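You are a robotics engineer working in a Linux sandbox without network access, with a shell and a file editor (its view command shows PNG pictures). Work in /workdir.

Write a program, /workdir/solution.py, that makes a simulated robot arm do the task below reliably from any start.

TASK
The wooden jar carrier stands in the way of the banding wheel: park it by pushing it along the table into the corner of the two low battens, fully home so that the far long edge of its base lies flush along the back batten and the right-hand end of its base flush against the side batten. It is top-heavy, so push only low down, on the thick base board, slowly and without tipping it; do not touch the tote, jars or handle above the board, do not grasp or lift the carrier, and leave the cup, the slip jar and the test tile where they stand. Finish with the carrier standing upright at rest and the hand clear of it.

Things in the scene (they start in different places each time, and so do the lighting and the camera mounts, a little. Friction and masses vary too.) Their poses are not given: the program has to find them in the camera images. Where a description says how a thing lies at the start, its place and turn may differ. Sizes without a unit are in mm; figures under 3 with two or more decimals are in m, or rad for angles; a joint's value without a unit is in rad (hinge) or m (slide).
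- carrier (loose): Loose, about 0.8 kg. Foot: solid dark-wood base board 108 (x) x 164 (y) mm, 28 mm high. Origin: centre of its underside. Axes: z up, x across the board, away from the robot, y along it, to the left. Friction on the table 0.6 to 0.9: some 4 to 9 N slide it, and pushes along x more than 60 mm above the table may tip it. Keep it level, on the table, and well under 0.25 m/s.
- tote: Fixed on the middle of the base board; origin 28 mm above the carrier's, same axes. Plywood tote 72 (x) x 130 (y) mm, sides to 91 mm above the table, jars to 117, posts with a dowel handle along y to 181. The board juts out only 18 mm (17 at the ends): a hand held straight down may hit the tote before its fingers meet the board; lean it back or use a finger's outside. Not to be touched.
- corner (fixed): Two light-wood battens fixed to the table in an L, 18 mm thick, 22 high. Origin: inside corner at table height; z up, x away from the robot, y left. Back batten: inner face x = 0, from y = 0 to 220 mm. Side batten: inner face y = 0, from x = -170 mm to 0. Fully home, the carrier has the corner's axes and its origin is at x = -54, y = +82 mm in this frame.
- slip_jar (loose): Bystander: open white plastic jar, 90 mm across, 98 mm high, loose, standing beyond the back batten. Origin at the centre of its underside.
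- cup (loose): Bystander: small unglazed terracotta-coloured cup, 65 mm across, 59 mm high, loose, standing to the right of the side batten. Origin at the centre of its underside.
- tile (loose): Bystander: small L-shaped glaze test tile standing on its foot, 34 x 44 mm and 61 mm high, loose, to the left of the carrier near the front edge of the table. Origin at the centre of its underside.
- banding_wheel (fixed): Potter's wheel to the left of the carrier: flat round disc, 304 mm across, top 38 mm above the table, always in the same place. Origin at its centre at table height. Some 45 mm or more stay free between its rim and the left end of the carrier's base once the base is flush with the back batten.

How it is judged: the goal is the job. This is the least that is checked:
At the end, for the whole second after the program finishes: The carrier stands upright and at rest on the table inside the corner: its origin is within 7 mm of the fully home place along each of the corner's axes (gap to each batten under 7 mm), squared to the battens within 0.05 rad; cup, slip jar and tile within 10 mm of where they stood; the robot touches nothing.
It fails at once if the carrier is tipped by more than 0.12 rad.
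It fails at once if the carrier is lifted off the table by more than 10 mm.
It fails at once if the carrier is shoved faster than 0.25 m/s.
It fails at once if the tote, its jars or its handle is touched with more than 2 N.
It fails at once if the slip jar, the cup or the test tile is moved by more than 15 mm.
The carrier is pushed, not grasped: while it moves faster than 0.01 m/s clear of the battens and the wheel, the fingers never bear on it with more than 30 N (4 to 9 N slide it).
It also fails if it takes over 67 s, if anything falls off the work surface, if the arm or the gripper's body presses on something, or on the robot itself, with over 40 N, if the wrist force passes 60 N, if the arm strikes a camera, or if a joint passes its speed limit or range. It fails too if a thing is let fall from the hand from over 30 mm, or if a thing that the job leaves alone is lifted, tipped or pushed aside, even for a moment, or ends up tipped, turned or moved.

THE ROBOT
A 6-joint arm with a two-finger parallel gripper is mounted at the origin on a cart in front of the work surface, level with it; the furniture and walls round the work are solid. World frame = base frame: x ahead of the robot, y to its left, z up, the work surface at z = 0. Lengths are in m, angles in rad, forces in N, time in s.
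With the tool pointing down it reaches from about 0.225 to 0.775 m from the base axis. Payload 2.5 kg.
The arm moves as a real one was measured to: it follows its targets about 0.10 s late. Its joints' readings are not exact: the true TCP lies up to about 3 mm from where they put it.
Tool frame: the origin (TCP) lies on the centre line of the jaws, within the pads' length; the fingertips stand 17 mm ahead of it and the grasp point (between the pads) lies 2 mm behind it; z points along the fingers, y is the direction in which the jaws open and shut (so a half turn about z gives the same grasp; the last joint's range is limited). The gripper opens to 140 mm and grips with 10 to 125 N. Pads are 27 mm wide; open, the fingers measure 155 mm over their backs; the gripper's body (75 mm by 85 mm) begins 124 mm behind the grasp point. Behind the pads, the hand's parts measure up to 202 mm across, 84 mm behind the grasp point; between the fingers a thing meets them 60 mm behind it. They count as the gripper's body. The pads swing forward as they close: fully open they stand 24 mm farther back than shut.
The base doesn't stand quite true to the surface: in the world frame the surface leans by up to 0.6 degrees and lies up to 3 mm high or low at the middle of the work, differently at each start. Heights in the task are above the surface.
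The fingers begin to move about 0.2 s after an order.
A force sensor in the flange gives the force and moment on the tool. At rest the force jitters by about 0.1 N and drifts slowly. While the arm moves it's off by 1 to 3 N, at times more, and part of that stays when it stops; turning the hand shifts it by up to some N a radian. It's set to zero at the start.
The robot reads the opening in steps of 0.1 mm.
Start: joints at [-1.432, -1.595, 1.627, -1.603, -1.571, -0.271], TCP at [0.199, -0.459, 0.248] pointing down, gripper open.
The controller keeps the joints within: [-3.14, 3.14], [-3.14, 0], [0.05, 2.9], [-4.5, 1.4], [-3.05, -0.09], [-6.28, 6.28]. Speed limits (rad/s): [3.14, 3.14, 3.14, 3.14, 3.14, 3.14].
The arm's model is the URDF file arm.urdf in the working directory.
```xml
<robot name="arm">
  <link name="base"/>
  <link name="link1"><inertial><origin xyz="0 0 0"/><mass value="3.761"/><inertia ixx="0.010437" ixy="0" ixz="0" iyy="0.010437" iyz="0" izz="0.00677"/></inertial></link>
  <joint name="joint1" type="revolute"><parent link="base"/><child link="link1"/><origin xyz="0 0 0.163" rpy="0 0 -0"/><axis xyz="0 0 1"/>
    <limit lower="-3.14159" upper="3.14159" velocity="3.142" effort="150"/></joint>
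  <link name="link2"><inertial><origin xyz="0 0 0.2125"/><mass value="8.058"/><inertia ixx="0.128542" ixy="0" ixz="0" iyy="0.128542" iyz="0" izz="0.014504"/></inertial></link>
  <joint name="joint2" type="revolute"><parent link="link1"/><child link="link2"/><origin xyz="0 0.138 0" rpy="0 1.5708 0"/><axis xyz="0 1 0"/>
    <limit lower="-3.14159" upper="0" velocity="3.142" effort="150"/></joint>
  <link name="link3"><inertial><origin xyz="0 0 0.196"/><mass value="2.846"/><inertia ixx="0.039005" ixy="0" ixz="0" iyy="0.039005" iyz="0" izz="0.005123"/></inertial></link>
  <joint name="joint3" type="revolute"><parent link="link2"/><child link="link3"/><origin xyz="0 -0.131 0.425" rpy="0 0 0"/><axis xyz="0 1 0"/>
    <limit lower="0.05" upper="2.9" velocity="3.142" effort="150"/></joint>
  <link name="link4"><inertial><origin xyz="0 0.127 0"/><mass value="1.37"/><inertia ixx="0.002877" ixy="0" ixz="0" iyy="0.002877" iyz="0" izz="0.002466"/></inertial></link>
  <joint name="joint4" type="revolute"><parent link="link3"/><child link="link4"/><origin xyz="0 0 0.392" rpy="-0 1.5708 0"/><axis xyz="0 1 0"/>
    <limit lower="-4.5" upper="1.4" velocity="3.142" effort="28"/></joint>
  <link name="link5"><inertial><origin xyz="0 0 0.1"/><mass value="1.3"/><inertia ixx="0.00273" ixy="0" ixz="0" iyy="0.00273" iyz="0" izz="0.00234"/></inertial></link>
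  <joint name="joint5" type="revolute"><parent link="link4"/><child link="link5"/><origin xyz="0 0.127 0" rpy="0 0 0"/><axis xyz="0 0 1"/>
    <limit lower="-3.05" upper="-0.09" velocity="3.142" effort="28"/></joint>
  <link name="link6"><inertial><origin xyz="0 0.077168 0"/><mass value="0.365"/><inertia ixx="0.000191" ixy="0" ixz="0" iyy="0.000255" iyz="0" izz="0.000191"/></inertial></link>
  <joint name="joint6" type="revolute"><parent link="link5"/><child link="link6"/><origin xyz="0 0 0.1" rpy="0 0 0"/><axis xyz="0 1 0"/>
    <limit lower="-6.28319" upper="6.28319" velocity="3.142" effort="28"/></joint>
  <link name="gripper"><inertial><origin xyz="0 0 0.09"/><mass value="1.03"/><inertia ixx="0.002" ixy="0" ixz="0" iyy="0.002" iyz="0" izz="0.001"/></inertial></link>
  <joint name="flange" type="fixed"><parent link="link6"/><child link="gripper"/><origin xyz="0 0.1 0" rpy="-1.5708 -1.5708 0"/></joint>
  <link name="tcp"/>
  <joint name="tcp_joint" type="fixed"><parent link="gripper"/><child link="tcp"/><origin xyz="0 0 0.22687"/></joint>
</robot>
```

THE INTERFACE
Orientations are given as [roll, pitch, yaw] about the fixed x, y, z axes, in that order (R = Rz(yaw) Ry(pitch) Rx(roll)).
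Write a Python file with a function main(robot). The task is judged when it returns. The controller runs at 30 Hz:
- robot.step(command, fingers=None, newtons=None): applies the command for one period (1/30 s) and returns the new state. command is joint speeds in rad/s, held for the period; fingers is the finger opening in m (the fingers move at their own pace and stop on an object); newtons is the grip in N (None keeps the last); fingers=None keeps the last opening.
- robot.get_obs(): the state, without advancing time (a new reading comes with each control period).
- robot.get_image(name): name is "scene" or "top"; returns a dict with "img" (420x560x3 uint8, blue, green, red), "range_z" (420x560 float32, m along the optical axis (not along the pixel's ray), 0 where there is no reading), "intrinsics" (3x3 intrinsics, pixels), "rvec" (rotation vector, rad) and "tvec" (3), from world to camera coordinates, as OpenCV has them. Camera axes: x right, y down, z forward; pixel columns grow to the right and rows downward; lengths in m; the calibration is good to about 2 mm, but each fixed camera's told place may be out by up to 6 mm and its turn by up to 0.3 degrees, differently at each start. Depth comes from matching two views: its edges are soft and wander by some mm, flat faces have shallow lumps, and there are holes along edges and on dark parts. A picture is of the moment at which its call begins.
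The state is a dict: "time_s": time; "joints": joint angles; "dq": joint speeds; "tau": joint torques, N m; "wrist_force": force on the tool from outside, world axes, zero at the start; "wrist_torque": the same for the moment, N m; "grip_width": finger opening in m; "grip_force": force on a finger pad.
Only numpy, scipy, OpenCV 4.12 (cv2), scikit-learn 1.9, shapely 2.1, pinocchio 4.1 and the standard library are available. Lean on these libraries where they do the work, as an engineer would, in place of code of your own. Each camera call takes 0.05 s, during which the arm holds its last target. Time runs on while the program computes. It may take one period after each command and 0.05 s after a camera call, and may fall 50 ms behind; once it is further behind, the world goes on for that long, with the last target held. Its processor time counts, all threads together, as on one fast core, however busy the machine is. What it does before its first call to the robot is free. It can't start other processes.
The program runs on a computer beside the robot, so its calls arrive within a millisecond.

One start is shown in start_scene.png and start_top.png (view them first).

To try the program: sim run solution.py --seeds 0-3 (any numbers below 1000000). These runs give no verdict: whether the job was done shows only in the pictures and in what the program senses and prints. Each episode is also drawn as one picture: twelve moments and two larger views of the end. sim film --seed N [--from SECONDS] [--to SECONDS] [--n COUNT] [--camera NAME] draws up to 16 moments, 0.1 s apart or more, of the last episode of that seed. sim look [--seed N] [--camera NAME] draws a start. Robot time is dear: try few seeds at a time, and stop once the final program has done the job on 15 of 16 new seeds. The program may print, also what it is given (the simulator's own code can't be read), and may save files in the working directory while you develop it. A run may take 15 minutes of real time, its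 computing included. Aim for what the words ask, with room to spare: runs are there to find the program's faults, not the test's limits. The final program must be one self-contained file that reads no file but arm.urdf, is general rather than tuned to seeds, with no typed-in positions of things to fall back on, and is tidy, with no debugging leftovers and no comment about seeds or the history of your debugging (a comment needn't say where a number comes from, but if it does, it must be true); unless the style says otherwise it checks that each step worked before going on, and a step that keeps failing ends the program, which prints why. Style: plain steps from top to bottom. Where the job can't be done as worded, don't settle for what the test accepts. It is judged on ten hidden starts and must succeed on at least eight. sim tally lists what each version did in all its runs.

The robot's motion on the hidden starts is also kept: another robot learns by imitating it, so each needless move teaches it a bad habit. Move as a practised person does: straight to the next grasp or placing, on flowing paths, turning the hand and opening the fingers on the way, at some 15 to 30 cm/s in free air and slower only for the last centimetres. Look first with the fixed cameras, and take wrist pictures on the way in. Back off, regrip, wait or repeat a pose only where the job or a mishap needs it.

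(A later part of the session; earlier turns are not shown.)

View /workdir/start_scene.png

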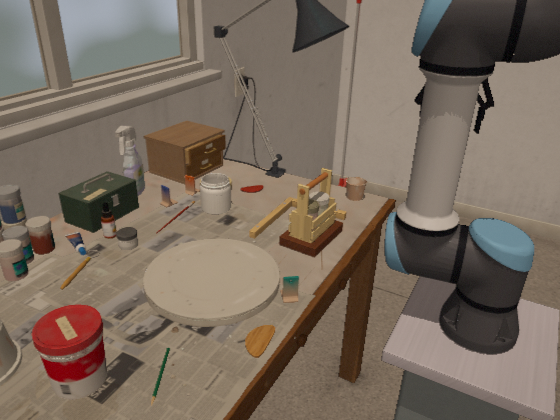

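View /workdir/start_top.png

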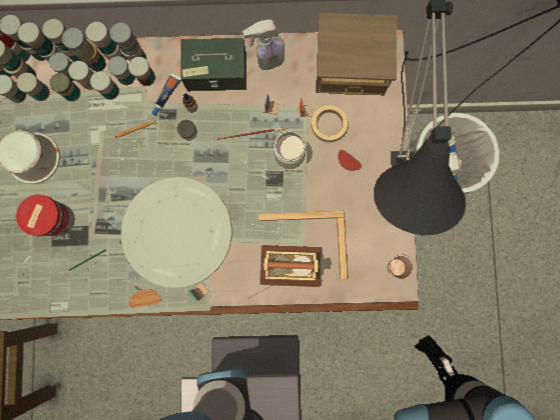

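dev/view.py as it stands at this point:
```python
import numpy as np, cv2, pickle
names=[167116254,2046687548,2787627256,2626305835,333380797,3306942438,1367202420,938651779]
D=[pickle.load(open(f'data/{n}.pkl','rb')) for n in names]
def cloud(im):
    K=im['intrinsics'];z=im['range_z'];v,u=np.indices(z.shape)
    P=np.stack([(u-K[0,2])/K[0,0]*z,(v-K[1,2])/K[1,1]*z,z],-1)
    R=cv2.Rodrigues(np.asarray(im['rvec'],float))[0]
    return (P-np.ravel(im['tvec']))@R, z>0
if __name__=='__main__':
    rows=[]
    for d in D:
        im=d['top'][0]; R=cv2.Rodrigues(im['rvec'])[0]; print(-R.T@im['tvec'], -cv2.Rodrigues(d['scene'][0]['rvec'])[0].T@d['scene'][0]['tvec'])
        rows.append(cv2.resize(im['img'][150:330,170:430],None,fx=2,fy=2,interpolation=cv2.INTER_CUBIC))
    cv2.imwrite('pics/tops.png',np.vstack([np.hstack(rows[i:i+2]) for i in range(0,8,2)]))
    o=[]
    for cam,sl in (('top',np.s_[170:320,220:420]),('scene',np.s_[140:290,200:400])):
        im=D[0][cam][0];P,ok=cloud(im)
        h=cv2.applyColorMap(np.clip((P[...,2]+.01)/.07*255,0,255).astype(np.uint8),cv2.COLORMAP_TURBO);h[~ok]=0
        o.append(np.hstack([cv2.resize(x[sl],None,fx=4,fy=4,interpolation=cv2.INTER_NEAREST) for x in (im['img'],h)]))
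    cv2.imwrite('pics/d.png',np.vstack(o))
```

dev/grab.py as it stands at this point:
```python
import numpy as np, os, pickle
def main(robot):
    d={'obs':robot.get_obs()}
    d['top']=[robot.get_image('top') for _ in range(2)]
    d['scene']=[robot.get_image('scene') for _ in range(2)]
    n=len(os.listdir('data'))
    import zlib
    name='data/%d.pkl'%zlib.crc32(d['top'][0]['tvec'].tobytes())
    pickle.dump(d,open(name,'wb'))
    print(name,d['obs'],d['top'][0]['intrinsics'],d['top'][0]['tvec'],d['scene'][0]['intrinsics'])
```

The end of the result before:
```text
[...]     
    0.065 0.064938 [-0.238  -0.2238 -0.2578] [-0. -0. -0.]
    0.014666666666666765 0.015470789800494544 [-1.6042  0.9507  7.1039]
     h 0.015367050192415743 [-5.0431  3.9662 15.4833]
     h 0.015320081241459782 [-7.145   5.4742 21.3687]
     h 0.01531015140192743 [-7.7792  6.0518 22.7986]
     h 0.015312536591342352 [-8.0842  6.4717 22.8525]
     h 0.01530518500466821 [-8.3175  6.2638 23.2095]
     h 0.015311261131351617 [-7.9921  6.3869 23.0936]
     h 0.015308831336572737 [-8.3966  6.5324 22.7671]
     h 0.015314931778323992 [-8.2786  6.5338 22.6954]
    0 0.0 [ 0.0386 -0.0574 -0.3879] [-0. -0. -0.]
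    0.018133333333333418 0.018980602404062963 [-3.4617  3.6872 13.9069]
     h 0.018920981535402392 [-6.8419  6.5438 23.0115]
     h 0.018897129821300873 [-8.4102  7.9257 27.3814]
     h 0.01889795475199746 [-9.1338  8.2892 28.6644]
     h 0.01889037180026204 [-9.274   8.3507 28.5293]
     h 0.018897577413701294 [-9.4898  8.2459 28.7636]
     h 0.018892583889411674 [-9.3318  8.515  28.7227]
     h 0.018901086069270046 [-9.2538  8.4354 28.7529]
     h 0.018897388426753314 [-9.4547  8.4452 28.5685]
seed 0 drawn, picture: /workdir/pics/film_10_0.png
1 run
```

```bash
cd /workdir; cat > solution.py <<'E'
"""Park the jar carrier in the corner of the battens with two low pushes.

The hand leans back, clear of the tote, and pushes on the base board with the edges of both
fingertips, which keeps the board square: first forward to the back batten, then along that
batten to the side one. The top camera finds the things; the wrist force tells when the board
has arrived. Unless said otherwise, places are in the corner's frame, as the camera sees it.
"""
import cv2
import numpy as np
import pinocchio as pin
from scipy.interpolate import BPoly, CubicHermiteSpline
from shapely import Point, box, union_all
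from shapely.geometry.polygon import orient

# The things (m).
HALF_X, HALF_Y, BOARD_H = 0.054, 0.082, 0.028
BOARD = box(-HALF_X, -HALF_Y, HALF_X, HALF_Y)
TOTE, TOTE_H = box(-0.036, -0.065, 0.036, 0.065), 0.091
BATTENS, BATTEN_H = union_all([box(0, -0.018, 0.018, 0.220), box(-0.170, -0.018, 0, 0)]), 0.022
WHEEL_R, WHEEL_H = 0.152, 0.038
WHEEL = Point(0, 0).buffer(WHEEL_R)

# The hand (m, rad). Its "nose" is midway between the leading corners of the two fingertips.
OPENING = 0.065
FINGER_Y = OPENING / 2 + 0.004
NOSE_IN_TOOL = np.array([0.0135, 0.0, 0.0135])
LEAN = np.radians(15)
PUSH_Z = 0.017              # nose height: the fingertips then span 10 to 17 mm above the table
FINGER_DEPTH = 0.034        # room that a leaning finger needs between the board and the wheel
STANDOFF = 0.016            # a push starts this far from the board
FORWARD, RIGHTWARD = 0.0, -np.pi / 2

# Speeds (m/s) and forces (N).
DT = 1 / 30
TRAVEL_SPEED, TOUCH_SPEED, PUSH_SPEED, CREEP_SPEED = 0.20, 0.03, 0.05, 0.006
TOUCH_FORCE, HOME_FORCE, BUMP_FORCE = 2.5, 15.0, 12.0

CAMERA_ERROR = 0.012        # allowance for the camera's and the arm's errors together
FLUSH_GAP, FLUSH_TURN = 0.003, 0.025
ATTEMPTS = 3

MODEL = pin.buildModelFromUrdf("arm.urdf")
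DATA = MODEL.createData()
TCP = MODEL.getFrameId("tcp")


class Failure(Exception):
    """A step went wrong in a way that ends the job."""


def rot2(angle):
    return np.array([[np.cos(angle), -np.sin(angle)], [np.sin(angle), np.cos(angle)]])


def into(frame, pose):
    """The plane pose (x, y, yaw) as seen from a frame."""
    return np.r_[(pose[:2] - frame[:2]) @ rot2(frame[2]), pose[2] - frame[2]]


def out_of(frame, pose):
    """The inverse of into()."""
    return np.r_[frame[:2] + rot2(frame[2]) @ pose[:2], pose[2] + frame[2]]


# ---------------------------------------------------------------- seeing

class View:
    """One picture from the top camera. Poses here are (x, y, yaw) in the world frame."""

    CELL = 0.004

    def __init__(self, robot):
        shot = robot.get_image("top")
        self.K = np.asarray(shot["intrinsics"], float)
        self.R = cv2.Rodrigues(np.asarray(shot["rvec"], float))[0]
        self.t = np.ravel(shot["tvec"])
        self.colour = cv2.GaussianBlur(np.log(shot["img"].astype(np.float32) + 10), (0, 0), 0.6)

        depth = shot["range_z"]
        v, u = np.indices(depth.shape)
        rays = np.dstack([u, v, np.ones_like(u)]) @ np.linalg.inv(self.K).T
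        points = (rays * depth[..., None] - self.t) @ self.R
        points[depth <= 0] = np.nan

        near = points[::3, ::3].reshape(-1, 3)
        near = near[(near[:, 0] > 0.225) & (np.hypot(near[:, 0], near[:, 1]) < 0.775)]
        rows = np.c_[near[:, :2], np.ones(len(near))]
        self.table = np.zeros(3)
        for band in (0.025, 0.012, 0.007, 0.005):
            flat = np.abs(near[:, 2] - rows @ self.table) < band
            self.table = np.linalg.lstsq(rows[flat], near[flat, 2], rcond=None)[0]
        self.height = (points[..., 2] - self.table_z(points[..., :2])).astype(np.float32)

    def table_z(self, xy):
        return xy @ self.table[:2] + self.table[2]

    def sample(self, image, xy, height, mode=cv2.INTER_LINEAR):
        """Read an image at a grid of points standing at a height above the table."""
        p = (np.dstack([xy, self.table_z(xy) + height]) @ self.R.T + self.t) @ self.K.T
        return cv2.remap(image, (p[..., :2] / p[..., 2:]).astype(np.float32), None, mode)

    def search(self, name, layers, yaws):
        """Rough pose from depth. A layer is (outline, its height, lowest, highest reading)."""
        xy = np.dstack(np.meshgrid(np.arange(0.2, 0.85, self.CELL), np.arange(-0.6, 0.6, self.CELL)))
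        scores = np.zeros((len(yaws), *xy.shape[:2]))
        for shape, height, low, high in layers:
            seen = self.sample(self.height, xy, height, cv2.INTER_NEAREST)
            filled = ((seen > low) & (seen < high)).astype(np.float32)
            for score, yaw in zip(scores, yaws):
                outline = np.array(shape.exterior.coords) @ rot2(yaw).T / self.CELL
                anchor = np.ceil(-outline.min(0)).astype(int) + 6
                size = np.ceil(outline.max(0)).astype(int) + anchor + 7
                inside = np.zeros(size[::-1], np.float32)
                cv2.fillPoly(inside, [np.round(outline + anchor).astype(np.int32)], 1)
                rim = cv2.dilate(inside, np.ones((9, 9))) - inside
                score += cv2.filter2D(filled, -1, inside / inside.sum() - rim / rim.sum(),
                                      anchor=anchor.tolist(), borderType=cv2.BORDER_CONSTANT)
        k, i, j = np.unravel_index(np.argmax(scores), scores.shape)
        if scores[k, i, j] / len(layers) < 0.5:
            raise Failure(f"cannot find the {name}")
        return np.r_[xy[i, j], yaws[k]]

    def fit(self, shape, heights, contrast, guess, span):
        """Exact pose and its score, from the colour step across the outline.

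        heights: where the outline shows on sides that face the camera, and on the others.
        """
        ring = np.array(orient(shape).segmentize(0.008).exterior.coords)
        edge, along = (ring[1:] + ring[:-1]) / 2, np.diff(ring, axis=0)
        normal = np.c_[along[:, 1], -along[:, 0]] / np.linalg.norm(along, axis=1)[:, None]
        eye = into(guess, -self.R.T @ self.t)[:2]
        height = np.where(np.sum((eye - edge) * normal, axis=1) > 0, *heights)

        def colours(poses, p):
            x, y, yaw = poses.T[..., None]
            c, s = np.cos(yaw), np.sin(yaw)
            xy = np.dstack([x + c * p[:, 0] - s * p[:, 1], y + s * p[:, 0] + c * p[:, 1]])
            return self.sample(self.colour, xy, height)

        pose, span = guess, np.array(span)
        grid = np.stack(np.meshgrid(*[np.linspace(-1, 1, 7)] * 3), -1).reshape(-1, 3)
        for _ in range(4):
            poses = pose + grid * span
            step = colours(poses, edge + 0.002 * normal) - colours(poses, edge - 0.002 * normal)
            score = contrast(step).mean(axis=1)
            pose, span = poses[np.argmax(score)], span / 2.5
        return pose, score.max()

    def fit_corner(self, guess):
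        def other_hue(step):
            return np.minimum(np.linalg.norm(step - step.mean(2, keepdims=True), axis=2), 0.3)
        return self.fit(BATTENS, (BATTEN_H / 2, BATTEN_H), other_hue, guess, (0.008, 0.008, 0.05))[0]

    def fit_carrier(self, guess):
        def darker_inside(step):
            return np.clip(step.mean(2), -0.2, 0.8)
        pose, score = self.fit(BOARD, (0.0, BOARD_H), darker_inside, guess, (0.009, 0.012, 0.08))
        if score < 0.15:
            raise Failure("the carrier's board is not where it should be")
        return pose


def survey(robot):
    """The corner's pose in the world, and those of the carrier and the wheel in its frame."""
    view = View(robot)
    yaws = np.linspace(-0.6, 0.6, 25)
    corner = view.fit_corner(view.search("battens", [(BATTENS, BATTEN_H, 0.011, 0.034)], yaws))
    carrier = view.fit_carrier(view.search(
        "carrier", [(BOARD, BOARD_H, 0.014, 0.2), (TOTE, TOTE_H, 0.06, 0.2)], yaws))
    wheel = view.search("wheel", [(WHEEL, WHEEL_H, 0.025, 0.05)], [0.0])
    return corner, into(corner, carrier), into(corner, wheel)


def look(robot, corner, expected):
    """The carrier's pose, measured afresh near where it is expected."""
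    return into(corner, View(robot).fit_carrier(out_of(corner, np.array(expected))))


def gaps(carrier):
    """Gaps from the carrier's board to the back batten and to the side batten."""
    return -carrier[0] - HALF_X, carrier[1] - HALF_Y


# ---------------------------------------------------------------- moving

class Arm:
    """Moves the hand. A hand pose is (x, y, z of the nose, heading of the push, lean)."""

    def __init__(self, robot, corner):
        self.robot = robot
        self.frame = pin.SE3(pin.rpy.rpyToMatrix(0, 0, corner[2]), np.r_[corner[:2], 0.0])
        self.obs = robot.get_obs()
        self.q = np.array(self.obs["joints"], float)
        self.free_force = self.force()
        tool = self.tool(self.q)
        heading = np.arctan2(tool.rotation[1, 0], tool.rotation[0, 0])
        self.pose = np.r_[tool.act(NOSE_IN_TOOL), heading, 0.0]

    def tool(self, q):
        pin.framesForwardKinematics(MODEL, DATA, q)
        return self.frame.actInv(DATA.oMf[TCP])

    def nose(self):
        return self.tool(np.array(self.obs["joints"], float)).act(NOSE_IN_TOOL)

    def force(self):
        return self.frame.rotation.T @ np.asarray(self.obs["wrist_force"])

    def step(self, pose):
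        """Command a hand pose for one period."""
        turn = pin.rpy.rpyToMatrix(np.pi, -pose[4], pose[3])
        goal = pin.SE3(turn, pose[:3] - turn @ NOSE_IN_TOOL)
        q = self.q.copy()
        for _ in range(3):
            error = pin.log6(self.tool(q).actInv(goal)).vector
            q += np.linalg.solve(pin.computeFrameJacobian(MODEL, DATA, q, TCP, pin.LOCAL), error)
        speeds = (q - self.q) / DT
        if (np.any(np.abs(speeds) > 0.9 * MODEL.velocityLimit)
                or np.any(q < MODEL.lowerPositionLimit) or np.any(q > MODEL.upperPositionLimit)):
            raise Failure("the arm cannot follow the path within its joint limits")
        self.obs = self.robot.step(speeds, fingers=OPENING, newtons=60)
        self.q, self.pose = q, np.array(pose, float)

    def glide(self, controls, end_speed=0.0):
        """Sweep along the Bezier curve from the present pose through the control poses."""
        curve = BPoly(np.vstack([self.pose, controls])[:, None], [0, 1])
        u = np.linspace(0, 1, 400)
        strides = np.diff(curve(u), axis=0) * [1, 1, 1, 0.1, 0.1]   # a radian counts as 0.1 m
        length = np.r_[0, np.cumsum(np.linalg.norm(strides, axis=1))]
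        count = int(max(length[-1] / TRAVEL_SPEED, 0.7) / DT)
        progress = CubicHermiteSpline([0, count * DT], [0, length[-1]], [0, end_speed])
        path = curve(np.interp(progress(np.arange(1, count + 1) * DT), length, u))
        for k, pose in enumerate(path):
            self.step(pose)
            still_unloading = k * DT < 0.4
            if not still_unloading and np.linalg.norm(self.force() - self.free_force) > BUMP_FORCE:
                for earlier in path[max(k - 12, 0):k][::-1]:
                    self.step(earlier)
                raise Failure("the hand bumped into something on its way")

    def push(self, touch, home, veer):
        """Push ahead until a batten stops the board.

        touch and home are the nose's coordinates along the heading at which the camera expects
        it to meet the board and to bring it home; on the way it veers to the left by veer.
        Returns how much farther than expected the board came home.
        """
        start = self.pose.copy()
        ahead, left = rot2(start[3]).T
        self.free_force = self.force()
        first = place = start[:2] @ ahead
        speed, shift, touched, held = TOUCH_SPEED, -CAMERA_ERROR, False, 0
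        while held < 4:
            load = (self.free_force - self.force())[:2] @ ahead
            if not touched and load > TOUCH_FORCE:
                touched = True
                shift = np.clip(self.nose()[:2] @ ahead - touch, -CAMERA_ERROR, CAMERA_ERROR)
            if load > HOME_FORCE:
                speed, held = 0.0, held + 1
            else:
                braking = np.sqrt(2 * 0.1 * max(home + shift - 0.005 - place, 0))
                wanted = np.clip(braking, CREEP_SPEED, PUSH_SPEED if touched else TOUCH_SPEED)
                speed, held = min(wanted, speed + 0.2 * DT), 0
            place += speed * DT
            if place > home + 2 * CAMERA_ERROR:
                raise Failure("no batten was felt at the end of the push")
            share = np.clip((place - touch) / max(home - touch - 0.008, 0.008), 0, 1)
            self.step(start + np.r_[(place - first) * ahead + share * veer * left, 0, 0, 0])
        return self.nose()[:2] @ ahead - home


def hand_at(xy, heading, back=0.0, z=PUSH_Z):
    """The leaning hand's pose with its nose some way back from a point."""
    return np.r_[xy - back * rot2(heading)[:, 0], z, heading, LEAN]


def push_forward(arm, carrier, way_in):
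    """Push the near long edge until the board meets the back batten.

    The push veers to the right, which leaves the fingers more room beside the wheel afterwards.
    Returns the veer and the camera's error along x.
    """
    y = carrier[1] + 0.012
    x = min(carrier[0] - HALF_X / np.cos(carrier[2]) - (y + side - carrier[1]) * np.tan(carrier[2])
            for side in (-FINGER_Y, FINGER_Y))
    spot = np.array([x, y])
    arm.glide(way_in + [hand_at(spot, FORWARD, STANDOFF + 0.05, z=0.05),
                        hand_at(spot, FORWARD, STANDOFF + 0.025),
                        hand_at(spot, FORWARD, STANDOFF)], TOUCH_SPEED)
    back_gap, side_gap = gaps(carrier)
    veer = max(min(0.35 * back_gap, side_gap - 0.025), 0.0)
    return veer, arm.push(x, -2 * HALF_X, -veer)


def push_right(arm, carrier, wheel, x_error):
    """Swing round to the left end and push the board along the back batten to the side batten."""
    spot = np.array([-HALF_X - 0.003 + x_error, carrier[1] + HALF_Y])
    room = wheel[1] - WHEEL_R - spot[1] - FINGER_DEPTH
    if room < 0.006:
        raise Failure("there is no room for the fingers between the carrier and the wheel")
    standoff = min(STANDOFF, room / 2)
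    near_corner = np.array([-2 * HALF_X + x_error, spot[1]])
    arm.glide([hand_at(arm.pose[:2], FORWARD, 0.035, z=0.03),
               hand_at(near_corner, -np.pi / 4, 0.07, z=0.09),
               hand_at(spot, RIGHTWARD, standoff + 0.01, z=0.10),
               hand_at(spot, RIGHTWARD, standoff, z=0.07),
               hand_at(spot, RIGHTWARD, standoff)])
    arm.push(-spot[1], -2 * HALF_Y, 0.001)


def withdraw(arm):
    """Draw the hand back and up, clear of the carrier."""
    xy, heading = arm.pose[:2], arm.pose[3]
    arm.glide([hand_at(xy, heading, 0.02), hand_at(xy, heading, 0.025, z=0.07),
               hand_at(xy, heading, 0.06, z=0.11)])


# ---------------------------------------------------------------- the job

def park(robot):
    corner, carrier, wheel = survey(robot)
    arm = Arm(robot, corner)
    way_in = []

    for _ in range(ATTEMPTS):
        veer, x_error = push_forward(arm, carrier, way_in)
        carrier = look(robot, corner, (arm.pose[0] + HALF_X - np.clip(x_error, -CAMERA_ERROR, CAMERA_ERROR),
                                       carrier[1] - veer, 0.0))
        if gaps(carrier)[0] > FLUSH_GAP or abs(carrier[2]) > FLUSH_TURN:
            print("The carrier stopped short of the back batten.")
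            withdraw(arm)
            way_in = []
            continue

        push_right(arm, carrier, wheel, x_error)
        expected = (-HALF_X, arm.pose[1] - HALF_Y, 0.0)
        withdraw(arm)
        carrier = look(robot, corner, expected)
        back_gap, side_gap = gaps(carrier)
        print(f"Gaps: {1000 * back_gap:.1f} mm at the back, {1000 * side_gap:.1f} mm at the side; "
              f"turn {carrier[2]:.3f} rad.")
        if max(back_gap, side_gap) < FLUSH_GAP and abs(carrier[2]) < FLUSH_TURN:
            return
        way_in = [hand_at(carrier[:2] + [-HALF_X, HALF_Y], -np.pi / 4, 0.12, z=0.11)]

    raise Failure(f"the carrier is not home after {ATTEMPTS} attempts")


def main(robot):
    try:
        park(robot)
        print("The carrier is parked.")
    except Failure as reason:
        print(f"Stopped: {reason}.")
E
cat > dev/mk.py <<'E'
# builds a logging copy of the solution
src=open('solution.py').read().replace('def main(robot):','def main0(robot):')
src+='''
class Rec:
    def __init__(s,r): s.r=r; s.log=[]; s.imgs=[]
    def get_obs(s): return s.r.get_obs()
    def get_image(s,n):
        i=s.r.get_image(n); s.imgs.append(i); return i
    def step(s,*a,**k):
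        o=s.r.step(*a,**k); s.log.append(o); return o
_look=look; _push=Arm.push; _survey=survey
def survey(r):
    x=_survey(r); print('survey',*[np.round(v,4) for v in x]); return x
def look(r,c,e):
    p,sc=None,None
    p=_look(r,c,e); print('look exp',np.round(e,4),'got',np.round(p,4)); return p
def push(s,*a):
    n=len(s.robot.log); x=_push(s,*a); L=s.robot.log[n:]
    F=np.array([o['wrist_force'] for o in L])@s.frame.rotation-s.free_force; f=np.linalg.norm(F,axis=1)
    print('push',np.round(a,4),'err %.4f t %.1f-%.1f peak %.1f peak_early %.1f med %.1f'%(x,L[0]['time_s'],L[-1]['time_s'],f.max(),f[:-15].max() if len(f)>15 else 0,np.median(f))); return x
Arm.push=push
def main(robot):
    import pickle,zlib
    r=Rec(robot); main0(r)
    name='data/run%d.pkl'%zlib.crc32(r.imgs[0]['tvec'].tobytes()); print(name); pickle.dump((r.log,r.imgs),open(name,'wb'))
'''
open('dev/logged.py','w').write(src)
E
cat > dev/dry.py <<'E'
# kinematic dry run: clearances of a finger model from board, tote, wheel, battens
import sys; sys.path[:0]=['.','dev']
import solution as S, numpy as np
from view import D
import shapely
from shapely import affinity as A
class R:
    def __init__(s,d): s.d=d; s.q=d['obs']['joints'].copy(); s.v=[]
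    def get_image(s,n): return s.d['top'][0]
    def get_obs(s): return {'joints':s.q,'wrist_force':np.zeros(3)}
    def step(s,v,**k): s.q=s.q+v/30; s.v.append(v); Q.append(s.q); return s.get_obs()
pts=[]
for zz,hx,hy0,hy1 in [(z,.0135,.0325,.040) for z in np.linspace(.0135,-.03,8)]+[(z,.018,.03,.055) for z in np.linspace(-.03,-.07,5)]+[(z,.02,.0,.085) for z in np.linspace(-.07,-.126,5)]+[(z,.0375,0,.065) for z in np.linspace(-.126,-.2,6)]:
    pts+=[(a*hx,b*h,zz) for a in (-1,1) for b in (-1,1) for h in (hy0,hy1)]
pts=np.array(pts)
def clear(arm,Q,car,wheel):
    put=lambda s:A.translate(A.rotate(s,car[2],(0,0),True),*car[:2])
    P=np.vstack([pts@arm.tool(q).rotation.T+arm.tool(q).translation for q in Q]); g=shapely.points(P[:,:2]); o={}
    for n,s,h in (('board',put(S.BOARD),.028),('tote',put(S.TOTE),.117),('post',put(shapely.box(-.018,-.07,.018,.07)),.181),('wheel',A.translate(S.WHEEL,*wheel[:2]),.038),('batt',S.BATTENS,.022)):
        o[n]=round(1e3*np.hypot(shapely.distance(g,s),np.maximum(P[:,2]-h,0)).min())
    o['z']=round(1e3*P[:,2].min()); o['T']=round(len(Q)/30,1); o['vq']=np.abs(np.diff(Q,axis=0)).max().round(3)*30; return o
for d in D:
    Q=[]; r=R(d); c,car,w=S.survey(r); arm=S.Arm(r,c)
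    def push(t,h,v):
        print(clear(arm,Q,car,w)); a,l=S.rot2(arm.pose[3]).T; p=arm.pose.copy(); dd=np.r_[(h-p[:2]@a)*a+v*l,0,0,0]
        for s in np.linspace(0,1,40): arm.step(p+s*dd)
        Q.clear(); return 0
    arm.push=push
    v,_=S.push_forward(arm,car,[]); car=np.array([-.054,car[1]-v,0]); S.push_right(arm,car,w,0); car=np.array([-.054,.082,0])
    S.withdraw(arm); print(clear(arm,Q,car,w),arm.q.round(2)); Q.clear()
    S.push_forward(arm,car,[S.hand_at(car[:2] + [-.054,.082], -np.pi / 4, 0.12, z=0.11)]); print()
E
sed -i 's/^    def step(s,v,\*\*k)/    def step(s,v,**k)/' dev/dry.py; python3 dev/dry.py
```

```text
{'board': 16, 'tote': 34, 'post': 52, 'wheel': 97, 'batt': 113, 'z': 10, 'T': 2.5, 'vq': np.float64(0.6)}
Traceback (most recent call last):
  File "/workdir/dev/dry.py", line 29, in <module>
    v,_=S.push_forward(arm,car,[]); car=np.array([-.054,car[1]-v,0]); S.push_right(arm,car,w,0); car=np.array([-.054,.082,0])
                                                                      ~~~~~~~~~~~~^^^^^^^^^^^^^
  File "/workdir/solution.py", line 303, in push_right
    arm.glide([hand_at(arm.pose[:2], FORWARD, 0.035, z=0.03),
    ~~~~~~~~~^^^^^^^^^^^^^^^^^^^^^^^^^^^^^^^^^^^^^^^^^^^^^^^^
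  File "/workdir/solution.py", line 234, in glide
    self.step(pose)
    ~~~~~~~~~^^^^^^
  File "/workdir/solution.py", line 220, in step
    raise Failure("the arm cannot follow the path within its joint limits")
solution.Failure: the arm cannot follow the path within its joint limits
```

```bash
cd /workdir; sed -i 's/\[1, 1, 1, 0.1, 0.1\]   # a radian counts as 0.1 m/[1, 1, 1, 0.17, 0.17]   # a radian counts as 0.17 m/' solution.py; python3 dev/dry.py
```

```text
{'board': 16, 'tote': 34, 'post': 52, 'wheel': 97, 'batt': 113, 'z': 10, 'T': 2.6, 'vq': np.float64(0.57)}
{'board': 0, 'tote': 18, 'post': 28, 'wheel': 16, 'batt': 20, 'z': 10, 'T': 1.8, 'vq': np.float64(2.19)}
{'board': 1, 'tote': 18, 'post': 18, 'wheel': 61, 'batt': 16, 'z': 10, 'T': 0.7, 'vq': np.float64(0.63)} [-0.14 -1.38  1.77 -1.99 -1.83  1.45]
{'board': 16, 'tote': 34, 'post': 52, 'wheel': 62, 'batt': 49, 'z': 10, 'T': 1.9, 'vq': np.float64(2.13)}

{'board': 16, 'tote': 34, 'post': 52, 'wheel': 190, 'batt': 110, 'z': 10, 'T': 2.3, 'vq': np.float64(0.63)}
{'board': 0, 'tote': 18, 'post': 30, 'wheel': 97, 'batt': 17, 'z': 10, 'T': 1.8, 'vq': np.float64(2.28)}
{'board': 1, 'tote': 18, 'post': 18, 'wheel': 115, 'batt': 16, 'z': 10, 'T': 0.7, 'vq': np.float64(0.63)} [-0.27 -1.45  1.87 -2.08 -1.82  1.2 ]
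{'board': 16, 'tote': 34, 'post': 52, 'wheel': 109, 'batt': 49, 'z': 10, 'T': 1.9, 'vq': np.float64(2.1599999999999997)}

{'board': 15, 'tote': 33, 'post': 51, 'wheel': 141, 'batt': 116, 'z': 10, 'T': 2.5, 'vq': np.float64(0.57)}
{'board': 0, 'tote': 18, 'post': 30, 'wheel': 63, 'batt': 17, 'z': 10, 'T': 1.8, 'vq': np.float64(2.19)}
{'board': 1, 'tote': 18, 'post': 18, 'wheel': 96, 'batt': 16, 'z': 10, 'T': 0.7, 'vq': np.float64(0.6)} [-0.2  -1.36  1.76 -2.04 -1.82  1.27]
{'board': 16, 'tote': 34, 'post': 52, 'wheel': 84, 'batt': 49, 'z': 10, 'T': 1.9, 'vq': np.float64(2.1)}

{'board': 15, 'tote': 33, 'post': 51, 'wheel': 133, 'batt': 114, 'z': 10, 'T': 2.4, 'vq': np.float64(0.6)}
{'board': 0, 'tote': 18, 'post': 30, 'wheel': 62, 'batt': 17, 'z': 10, 'T': 1.8, 'vq': np.float64(2.19)}
{'board': 1, 'tote': 18, 'post': 18, 'wheel': 85, 'batt': 16, 'z': 10, 'T': 0.7, 'vq': np.float64(0.6)} [-0.2  -1.34  1.73 -2.01 -1.83  1.35]
{'board': 16, 'tote': 34, 'post': 52, 'wheel': 75, 'batt': 49, 'z': 10, 'T': 1.9, 'vq': np.float64(2.1)}

{'board': 16, 'tote': 34, 'post': 52, 'wheel': 114, 'batt': 121, 'z': 10, 'T': 2.6, 'vq': np.float64(0.6)}
{'board': 0, 'tote': 18, 'post': 30, 'wheel': 33, 'batt': 18, 'z': 10, 'T': 1.8, 'vq': np.float64(2.2199999999999998)}
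{'board': 1, 'tote': 18, 'post': 18, 'wheel': 77, 'batt': 16, 'z': 10, 'T': 0.7, 'vq': np.float64(0.63)} [-0.17 -1.38  1.77 -2.   -1.83  1.4 ]
{'board': 16, 'tote': 34, 'post': 52, 'wheel': 70, 'batt': 49, 'z': 10, 'T': 1.9, 'vq': np.float64(2.13)}

{'board': 15, 'tote': 33, 'post': 51, 'wheel': 144, 'batt': 114, 'z': 10, 'T': 2.4, 'vq': np.float64(0.6)}
{'board': 0, 'tote': 18, 'post': 30, 'wheel': 81, 'batt': 17, 'z': 10, 'T': 1.8, 'vq': np.float64(2.1599999999999997)}
{'board': 1, 'tote': 18, 'post': 18, 'wheel': 101, 'batt': 16, 'z': 10, 'T': 0.7, 'vq': np.float64(0.6)} [-0.22 -1.32  1.7  -2.   -1.83  1.39]
{'board': 16, 'tote': 34, 'post': 52, 'wheel': 88, 'batt': 49, 'z': 10, 'T': 1.9, 'vq': np.float64(2.0700000000000003)}

{'board': 16, 'tote': 34, 'post': 52, 'wheel': 153, 'batt': 108, 'z': 10, 'T': 2.4, 'vq': np.float64(0.57)}
{'board': 0, 'tote': 18, 'post': 30, 'wheel': 97, 'batt': 17, 'z': 10, 'T': 1.8, 'vq': np.float64(2.19)}
{'board': 1, 'tote': 18, 'post': 18, 'wheel': 128, 'batt': 16, 'z': 10, 'T': 0.7, 'vq': np.float64(0.6)} [-0.28 -1.33  1.72 -2.03 -1.82  1.3 ]
{'board': 16, 'tote': 34, 'post': 52, 'wheel': 115, 'batt': 49, 'z': 10, 'T': 1.9, 'vq': np.float64(2.0700000000000003)}

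{'board': 16, 'tote': 34, 'post': 52, 'wheel': 136, 'batt': 119, 'z': 10, 'T': 2.5, 'vq': np.float64(0.6)}
{'board': 0, 'tote': 18, 'post': 30, 'wheel': 55, 'batt': 17, 'z': 10, 'T': 1.8, 'vq': np.float64(2.2199999999999998)}
{'board': 1, 'tote': 18, 'post': 18, 'wheel': 95, 'batt': 16, 'z': 10, 'T': 0.7, 'vq': np.float64(0.63)} [-0.22 -1.4   1.8  -2.03 -1.83  1.34]
{'board': 16, 'tote': 34, 'post': 52, 'wheel': 84, 'batt': 49, 'z': 10, 'T': 1.9, 'vq': np.float64(2.1599999999999997)}
```

```bash
cd /workdir; python3 dev/mk.py; sim run dev/logged.py --seeds 0,5
```

```text
seed 0: ran (13.02 s, 0.21 s of it while the program computed)
  peaks (forces smoothed over 0.04 s; joint_speed as a share of its limit): {'wrist_N': 25.97, 'joint_speed': 0.69}
  printed:
    survey [ 0.6029 -0.2708 -0.0267] [-0.11    0.1531  0.059 ] [-0.0584  0.4294  0.0267]
    push [-0.167  -0.108  -0.0196] err -0.0006 t 2.9-6.0 peak 26.4 peak_early 5.7 med 3.7
    look exp [-0.0527  0.1335  0.    ] got [-0.0538  0.1301  0.    ]
    push [-0.2121 -0.164   0.001 ] err 0.0007 t 7.8-11.0 peak 22.5 peak_early 7.3 med 6.7
    look exp [-0.054   0.0791  0.    ] got [-0.0538  0.081  -0.0043]
    Gaps: -0.2 mm at the back, -1.0 mm at the side; turn -0.004 rad.
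    The carrier is parked.
    data/run167116254.pkl
seed 5: ran (13.65 s, 0.23 s of it while the program computed)
  peaks (forces smoothed over 0.04 s; joint_speed as a share of its limit): {'wrist_N': 25.46, 'joint_speed': 0.67}
  printed:
    survey [ 0.6247 -0.3225 -0.0447] [-0.1426  0.136  -0.1851] [-0.0942  0.4788  0.0447]
    push [-0.2021 -0.108  -0.029 ] err 0.0043 t 2.7-6.8 peak 25.5 peak_early 5.3 med 3.5
    look exp [-0.0526  0.107   0.    ] got [-0.0536  0.1168 -0.0064]
    push [-0.1988 -0.164   0.001 ] err 0.0007 t 8.6-11.6 peak 22.6 peak_early 7.2 med 6.5
    look exp [-0.054   0.0791  0.    ] got [-0.0536  0.0815 -0.0026]
    Gaps: -0.4 mm at the back, -0.5 mm at the side; turn -0.003 rad.
    The carrier is parked.
    data/run3306942438.pkl
seed 0 drawn, picture: /workdir/pics/film_12_0.png
seed 5 drawn, picture: /workdir/pics/film_12_5.png
2 run
```

View /workdir/pics/film_12_0.png

```bash
cd /workdir; cat > dev/tr.py <<'E'
import sys,pickle; sys.path[:0]=['.']
import solution as S, numpy as np, cv2
np.set_printoptions(precision=1,suppress=True,linewidth=200)
ims=[]
for n in sys.argv[1:]:
    L,I=pickle.load(open(n,'rb'))
    im=np.full((500,1500,3),255,np.uint8); t=np.array([o['time_s'] for o in L]); F=np.array([o['wrist_force'] for o in L])
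    P=[]
    for o in L:
        S.pin.framesForwardKinematics(S.MODEL,S.DATA,o['joints']); P.append(S.DATA.oMf[S.TCP].act(S.NOSE_IN_TOOL))
    v=np.r_[0,np.linalg.norm(np.diff(P,axis=0),axis=1)/np.diff(t)]
    for y in range(-25,26,5): cv2.line(im,(0,250-y*9),(1500,250-y*9),(220,220,220) if y else (0,0,0))
    for x in range(15): cv2.line(im,(x*100,0),(x*100,500),(220,220,220))
    for y,c in zip([*F.T,v*100],[(0,0,255),(0,160,0),(255,0,0),(0,0,0)]): cv2.polylines(im,[np.c_[t*100,250-y*9].astype(np.int32)],False,c)
    ims+= [im,cv2.resize(np.hstack([i['img'][170:330,200:400] for i in I[:3]]),(1500,400),interpolation=cv2.INTER_CUBIC)]
cv2.imwrite('pics/tr.png',np.vstack(ims))
E
python3 dev/tr.py data/run167116254.pkl data/run3306942438.pkl
```

View /workdir/pics/tr.png

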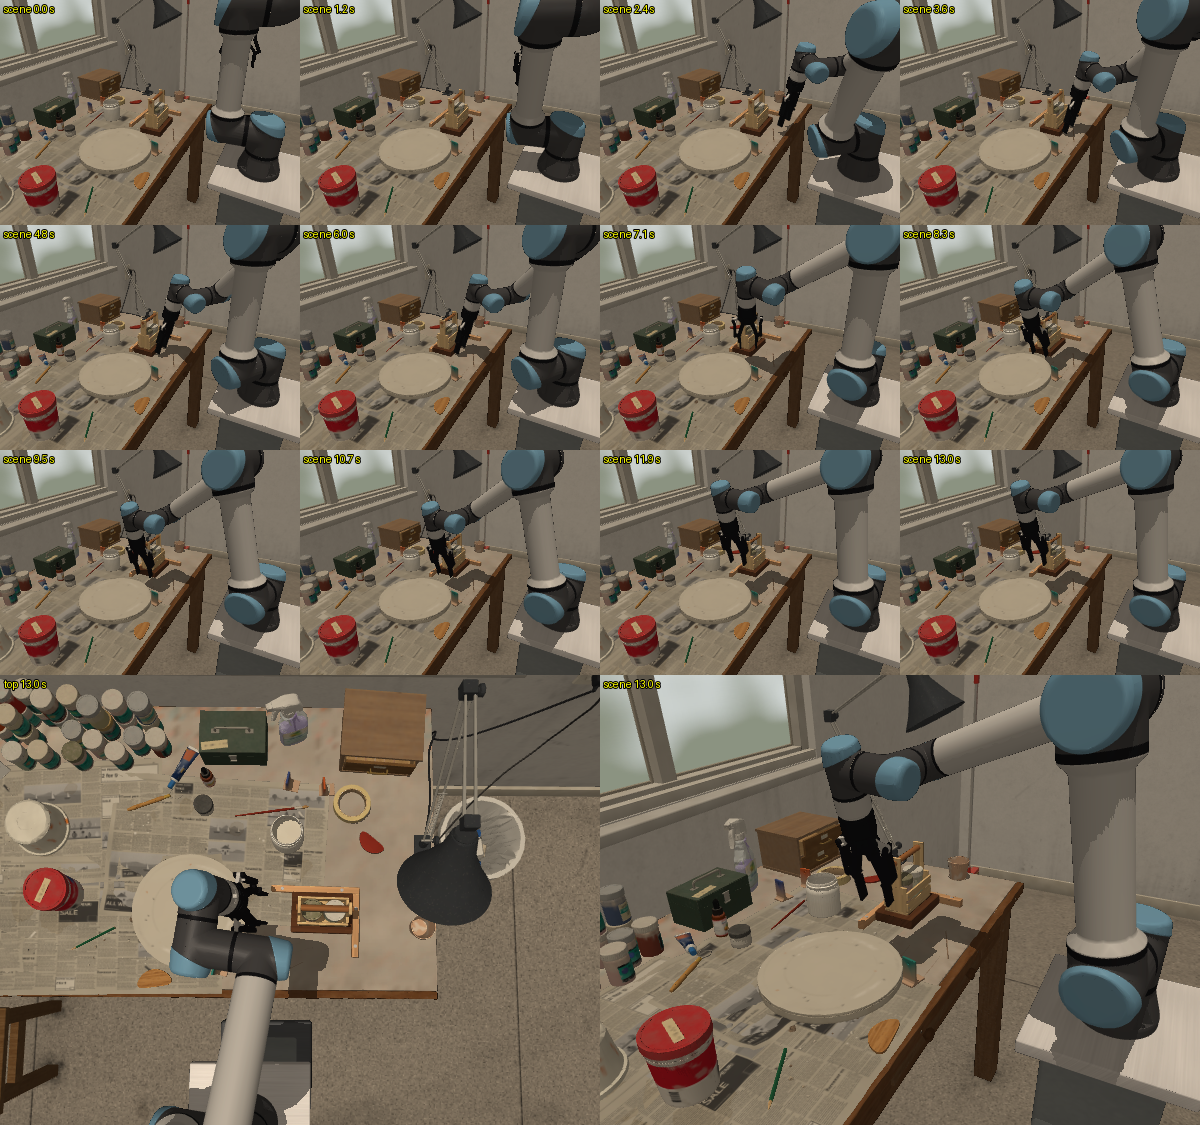

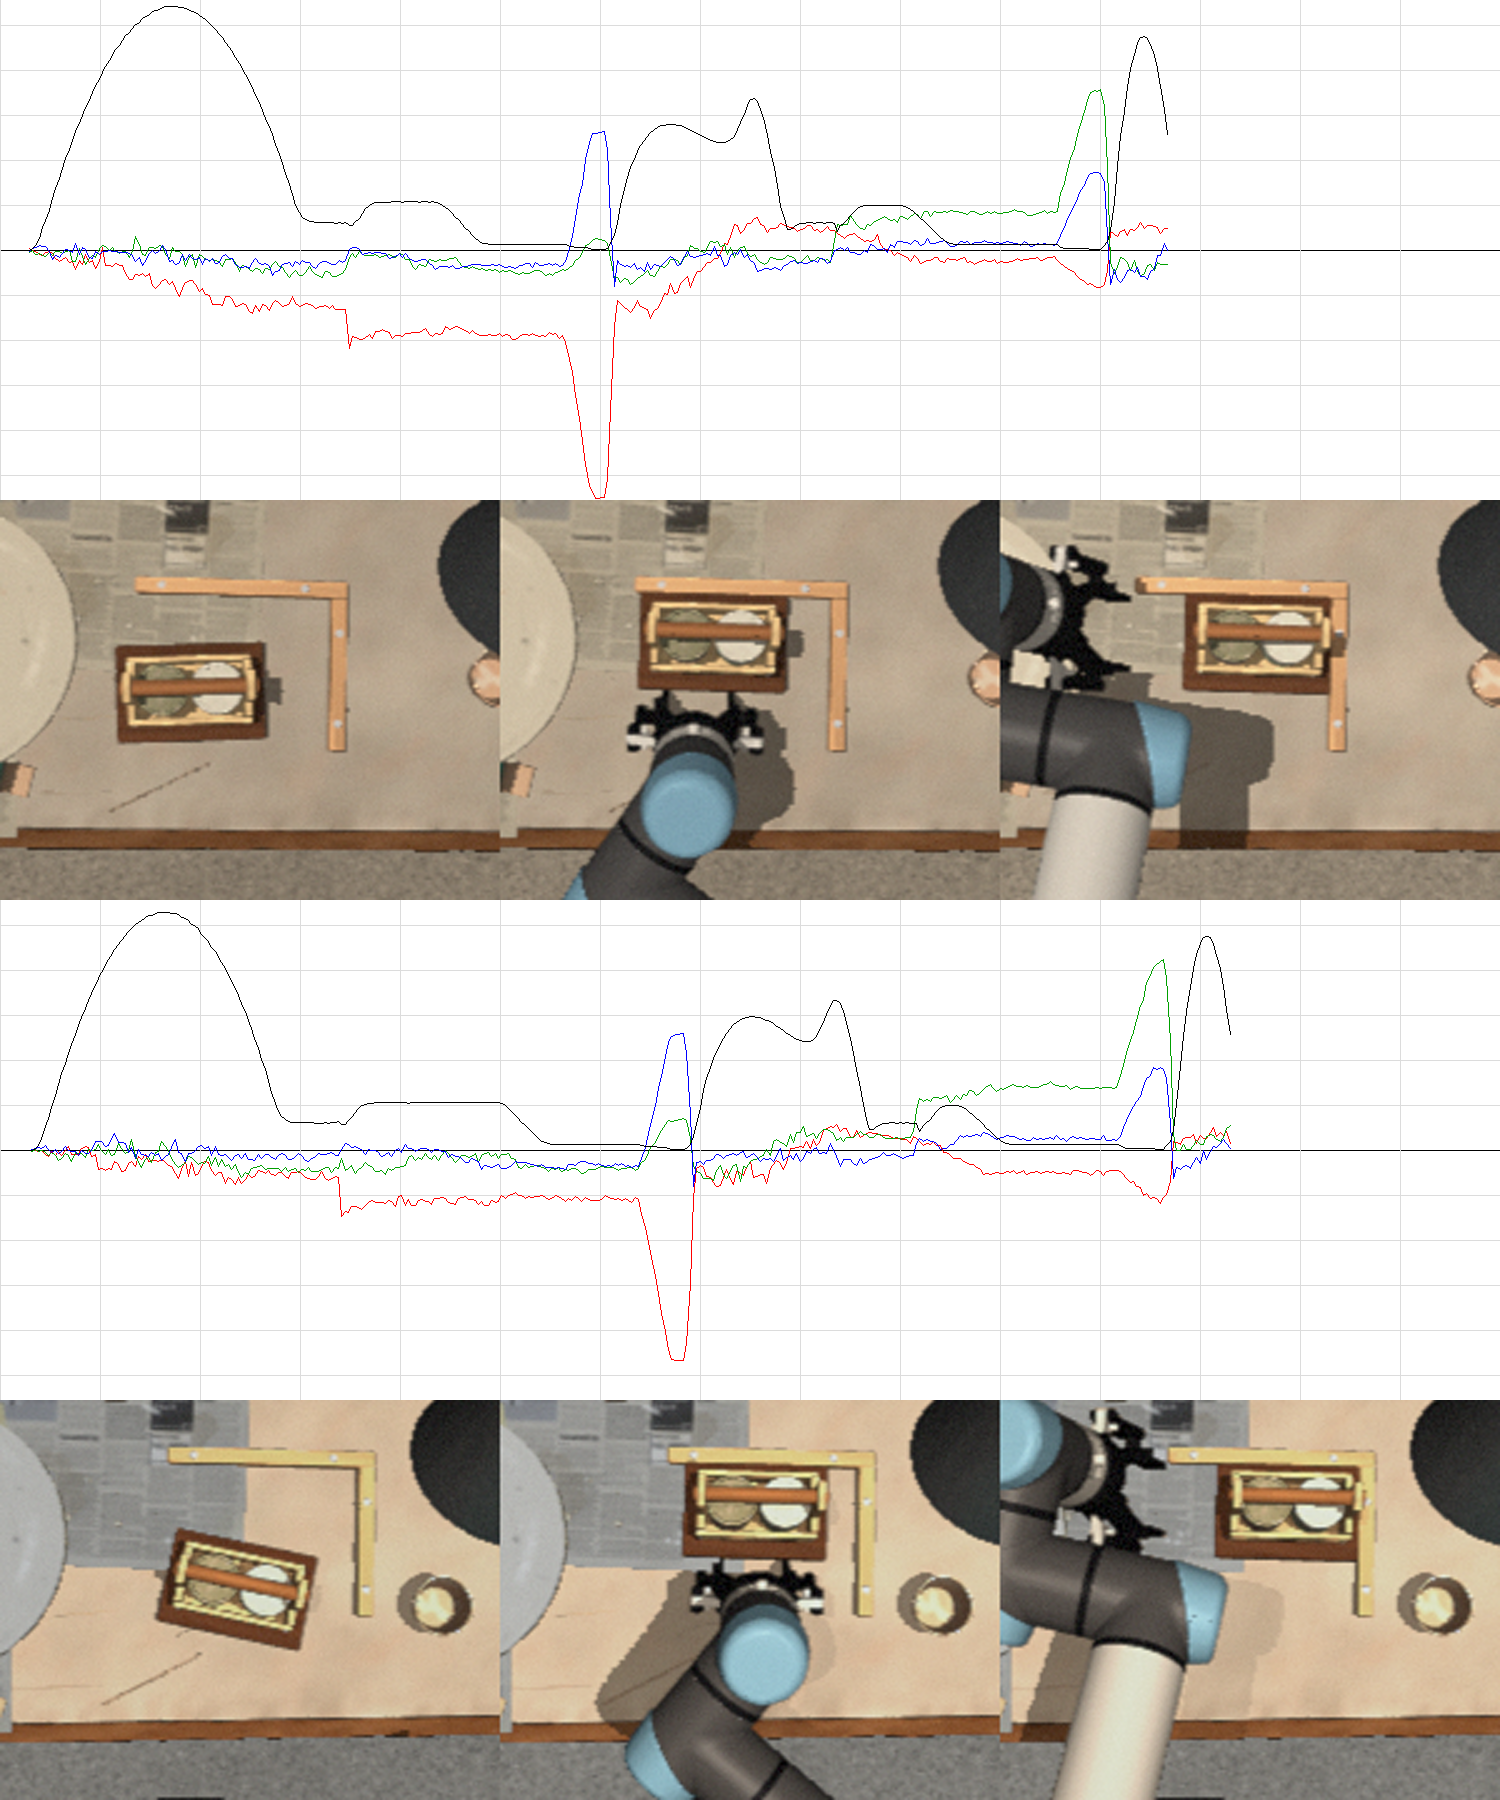

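```bash
cd /workdir; python3 - <<'E'
s=open('solution.py').read()
def rep(a,b):
    global s
    assert s.count(a)==1,a
    s=s.replace(a,b)
rep('''        pose, span = guess, np.array(span)
        grid = np.stack(np.meshgrid(*[np.linspace(-1, 1, 7)] * 3), -1).reshape(-1, 3)
        for _ in range(4):
            poses = pose + grid * span
''','''        pose, pitch = guess, np.array([0.003, 0.003, 0.03])
        reach = np.ceil(span / pitch)
        for _ in range(5):
            grid = np.meshgrid(*[np.arange(-n, n + 1) for n in reach])
            poses = pose + np.stack(grid, -1).reshape(-1, 3) * pitch
''')
rep("pose, span = poses[np.argmax(score)], span / 2.5","pose, pitch, reach = poses[np.argmax(score)], pitch / 2, (2, 2, 2)")
rep("(0.008, 0.008, 0.05))[0]","(0.009, 0.009, 0.06))[0]")
rep("(0.009, 0.012, 0.08)","(0.012, 0.033, 0.09)")
rep("TOUCH_FORCE, HOME_FORCE, BUMP_FORCE = 2.5, 15.0, 12.0","TOUCH_FORCE, HOME_FORCE, BUMP_FORCE = 1.8, 15.0, 8.0")
rep("0.20, 0.03, 0.05, 0.006","0.20, 0.03, 0.05, 0.007")
rep("        self.free_force = self.force()\n        tool =","        self.forces = deque([self.force()], maxlen=6)\n        tool =")
rep("import cv2\n","from collections import deque\n\nimport cv2\n")
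rep('''    def step(self, pose):
''','''    def recent_force(self):
        """The mean of the readings before this one: a zero that follows the sensor's drift."""
        return np.mean(self.forces, axis=0)

    def step(self, pose):
''')
rep("        self.obs = self.robot.step(","        self.forces.append(self.force())\n        self.obs = self.robot.step(")
rep("k * DT < 0.4","k * DT < 0.5")
rep("self.force() - self.free_force) > BUMP","self.force() - self.recent_force()) > BUMP")
rep('''        self.free_force = self.force()
        first''','''        free_force = self.recent_force()
        first''')
rep('''            load = (self.free_force - self.force())[:2] @ ahead
            if not touched and load > TOUCH_FORCE:
                touched = True
                shift = np.clip(self.nose()[:2] @ ahead - touch, -CAMERA_ERROR, CAMERA_ERROR)
            if load > HOME_FORCE:
''','''            # The first touch shows the camera's error, and so where to slow down for the batten.
            past = self.nose()[:2] @ ahead - touch
            jump = (self.recent_force() - self.force())[:2] @ ahead
            if not touched and abs(past) < CAMERA_ERROR and jump > TOUCH_FORCE:
                touched, shift = True, past
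            touched = touched or past > CAMERA_ERROR

            if (free_force - self.force())[:2] @ ahead > HOME_FORCE:
''')
rep("    Returns the veer and the camera's error along x.","    Returns the carrier's expected pose and the camera's error along x.")
rep('''    veer = max(min(0.35 * back_gap, side_gap - 0.025), 0.0)
    return veer, arm.push(x, -2 * HALF_X, -veer)
''','''    squaring = -HALF_X * carrier[2]     # turning square on the fingers moves it this far left
    veer = max(min(0.42 * back_gap, side_gap + squaring - 0.025), 0.0)
    x_error = arm.push(x, -2 * HALF_X, -veer)
    return (arm.pose[0] + HALF_X, carrier[1] + squaring - veer, 0.0), x_error
''')
rep('''    """Swing round to the left end and push the board along the back batten to the side batten."""
''','''    """Swing round to the left end and push the board along the back batten to the side batten.

    Returns the carrier's expected pose.
    """
''')
rep("    arm.push(-spot[1], -2 * HALF_Y, 0.001)\n","    arm.push(-spot[1], -2 * HALF_Y, 0.001)     # the slight veer keeps it on the back batten\n    return -HALF_X, arm.pose[1] - HALF_Y, 0.0\n")
a=s.index("        veer, x_error = push_forward"); b=s.index("        if gaps(carrier)[0] > FLUSH")
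s=s[:a]+"        expected, x_error = push_forward(arm, carrier, way_in)\n        carrier = look(robot, corner, expected)\n"+s[b:]
rep('''        push_right(arm, carrier, wheel, x_error)
        expected = (-HALF_X, arm.pose[1] - HALF_Y, 0.0)
''','''        expected = push_right(arm, carrier, wheel, x_error)
''')
rep('''        way_in = [hand_at(carrier''','''        # Another attempt goes back round the board's near left corner.
        way_in = [hand_at(carrier''')
open('solution.py','w').write(s)
m=open('dev/mk.py').read()
m=m.replace("n=len(s.robot.log);","n=len(s.robot.log); s.free_force=s.recent_force();")
m=m.replace("Arm.push=push","""Arm.push=push
_fit=View.fit; SC=[]
def fit(*a):
    r=_fit(*a); SC.append(round(float(r[1]),2)); return r
View.fit=fit
_glide=Arm.glide; BU=[]
def glide(s,*a):
    n=len(s.robot.log); _glide(s,*a); F=np.array([o['wrist_force'] for o in s.robot.log[n:]])
    BU.append(round(float(max(np.linalg.norm(F[k]-F[k-6:k].mean(0)) for k in range(15,len(F)))),1))
Arm.glide=glide""").replace("print(name)","print(name,'scores',SC,'bump',BU)")
open('dev/mk.py','w').write(m)
E
python3 dev/mk.py; sim run dev/logged.py --seeds 1,2,4,6
```

```text
seed 1: ran (12.92 s, 0.2 s of it while the program computed)
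  peaks (forces smoothed over 0.04 s; joint_speed as a share of its limit): {'wrist_N': 25.83, 'joint_speed': 0.7}
  printed:
    survey [ 0.6093 -0.3259  0.0887] [-0.134   0.1375 -0.0313] [-0.0173  0.4974 -0.0887]
    push [-0.1888 -0.108  -0.0322] err 0.0067 t 2.6-6.2 peak 26.3 peak_early 4.8 med 3.1
    look exp [-0.0457  0.107   0.    ] got [-0.0545  0.1095  0.    ]
    push [-0.1915 -0.164   0.001 ] err 0.0084 t 8.1-10.9 peak 24.3 peak_early 8.2 med 7.4
    look exp [-0.054   0.0718  0.    ] got [-0.0545  0.0815  0.    ]
    Gaps: 0.5 mm at the back, -0.5 mm at the side; turn 0.000 rad.
    The carrier is parked.
    data/run2046687548.pkl scores [0.17, 0.52, 0.53, 0.59] bump [2.5, 2.3, 1.4]
seed 2: ran (12.82 s, 0.21 s of it while the program computed)
  peaks (forces smoothed over 0.04 s; joint_speed as a share of its limit): {'wrist_N': 26.49, 'joint_speed': 0.68}
  printed:
    survey [ 0.648  -0.2996  0.0831] [-0.1284  0.1452 -0.1575] [-0.0572  0.47   -0.0831]
    push [-0.187  -0.108  -0.0312] err -0.0016 t 2.8-6.1 peak 27.1 peak_early 5.7 med 4.2
    look exp [-0.0542  0.1225  0.    ] got [-0.0539  0.1219 -0.0056]
    push [-0.2039 -0.164   0.001 ] err 0.0010 t 7.9-10.8 peak 23.3 peak_early 9.3 med 8.4
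    look exp [-0.054  0.079  0.   ] got [-0.0536  0.0811 -0.0075]
    Gaps: -0.4 mm at the back, -0.9 mm at the side; turn -0.008 rad.
    The carrier is parked.
    data/run2787627256.pkl scores [0.18, 0.48, 0.47, 0.55] bump [2.1, 2.7, 1.2]
seed 4: ran (13.22 s, 0.2 s of it while the program computed)
  peaks (forces smoothed over 0.04 s; joint_speed as a share of its limit): {'wrist_N': 27.65, 'joint_speed': 0.68}
  printed:
    survey [ 0.6106 -0.2849 -0.005 ] [-0.1275  0.1537 -0.1131] [-0.0648  0.4486  0.005 ]
    push [-0.1847 -0.108  -0.0309] err 0.0082 t 2.9-6.4 peak 27.3 peak_early 4.0 med 2.8
    look exp [-0.0444  0.129   0.    ] got [-0.0541  0.1312  0.    ]
    push [-0.2132 -0.164   0.001 ] err 0.0016 t 8.3-11.2 peak 23.2 peak_early 9.6 med 8.5
    look exp [-0.054   0.0784  0.    ] got [-0.0542  0.0812 -0.0019]
    Gaps: 0.2 mm at the back, -0.8 mm at the side; turn -0.002 rad.
    The carrier is parked.
    data/run333380797.pkl scores [0.15, 0.45, 0.45, 0.46] bump [2.1, 2.6, 1.4]
seed 6: ran (12.28 s, 0.2 s of it while the program computed)
  peaks (forces smoothed over 0.04 s; joint_speed as a share of its limit): {'wrist_N': 25.37, 'joint_speed': 0.67}
  printed:
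    survey [ 0.6266 -0.3538 -0.0219] [-0.1109  0.1438 -0.0713] [-0.0898  0.512   0.0219]
    push [-0.1668 -0.108  -0.0239] err 0.0022 t 2.6-5.6 peak 25.7 peak_early 4.2 med 3.1
    look exp [-0.0503  0.1237  0.    ] got [-0.0539  0.1242 -0.0075]
    push [-0.2062 -0.164   0.001 ] err -0.0022 t 7.5-10.2 peak 21.6 peak_early 6.8 med 6.0
    look exp [-0.054   0.0822  0.    ] got [-0.054   0.0818 -0.0038]
    Gaps: -0.0 mm at the back, -0.2 mm at the side; turn -0.004 rad.
    The carrier is parked.
    data/run1367202420.pkl scores [0.11, 0.34, 0.35, 0.38] bump [2.2, 2.4, 2.0]
seed 1 drawn, picture: /workdir/pics/film_16_1.png
seed 2 drawn, picture: /workdir/pics/film_16_2.png
seed 4 drawn, picture: /workdir/pics/film_16_4.png
seed 6 drawn, picture: /workdir/pics/film_16_6.png
4 run
```

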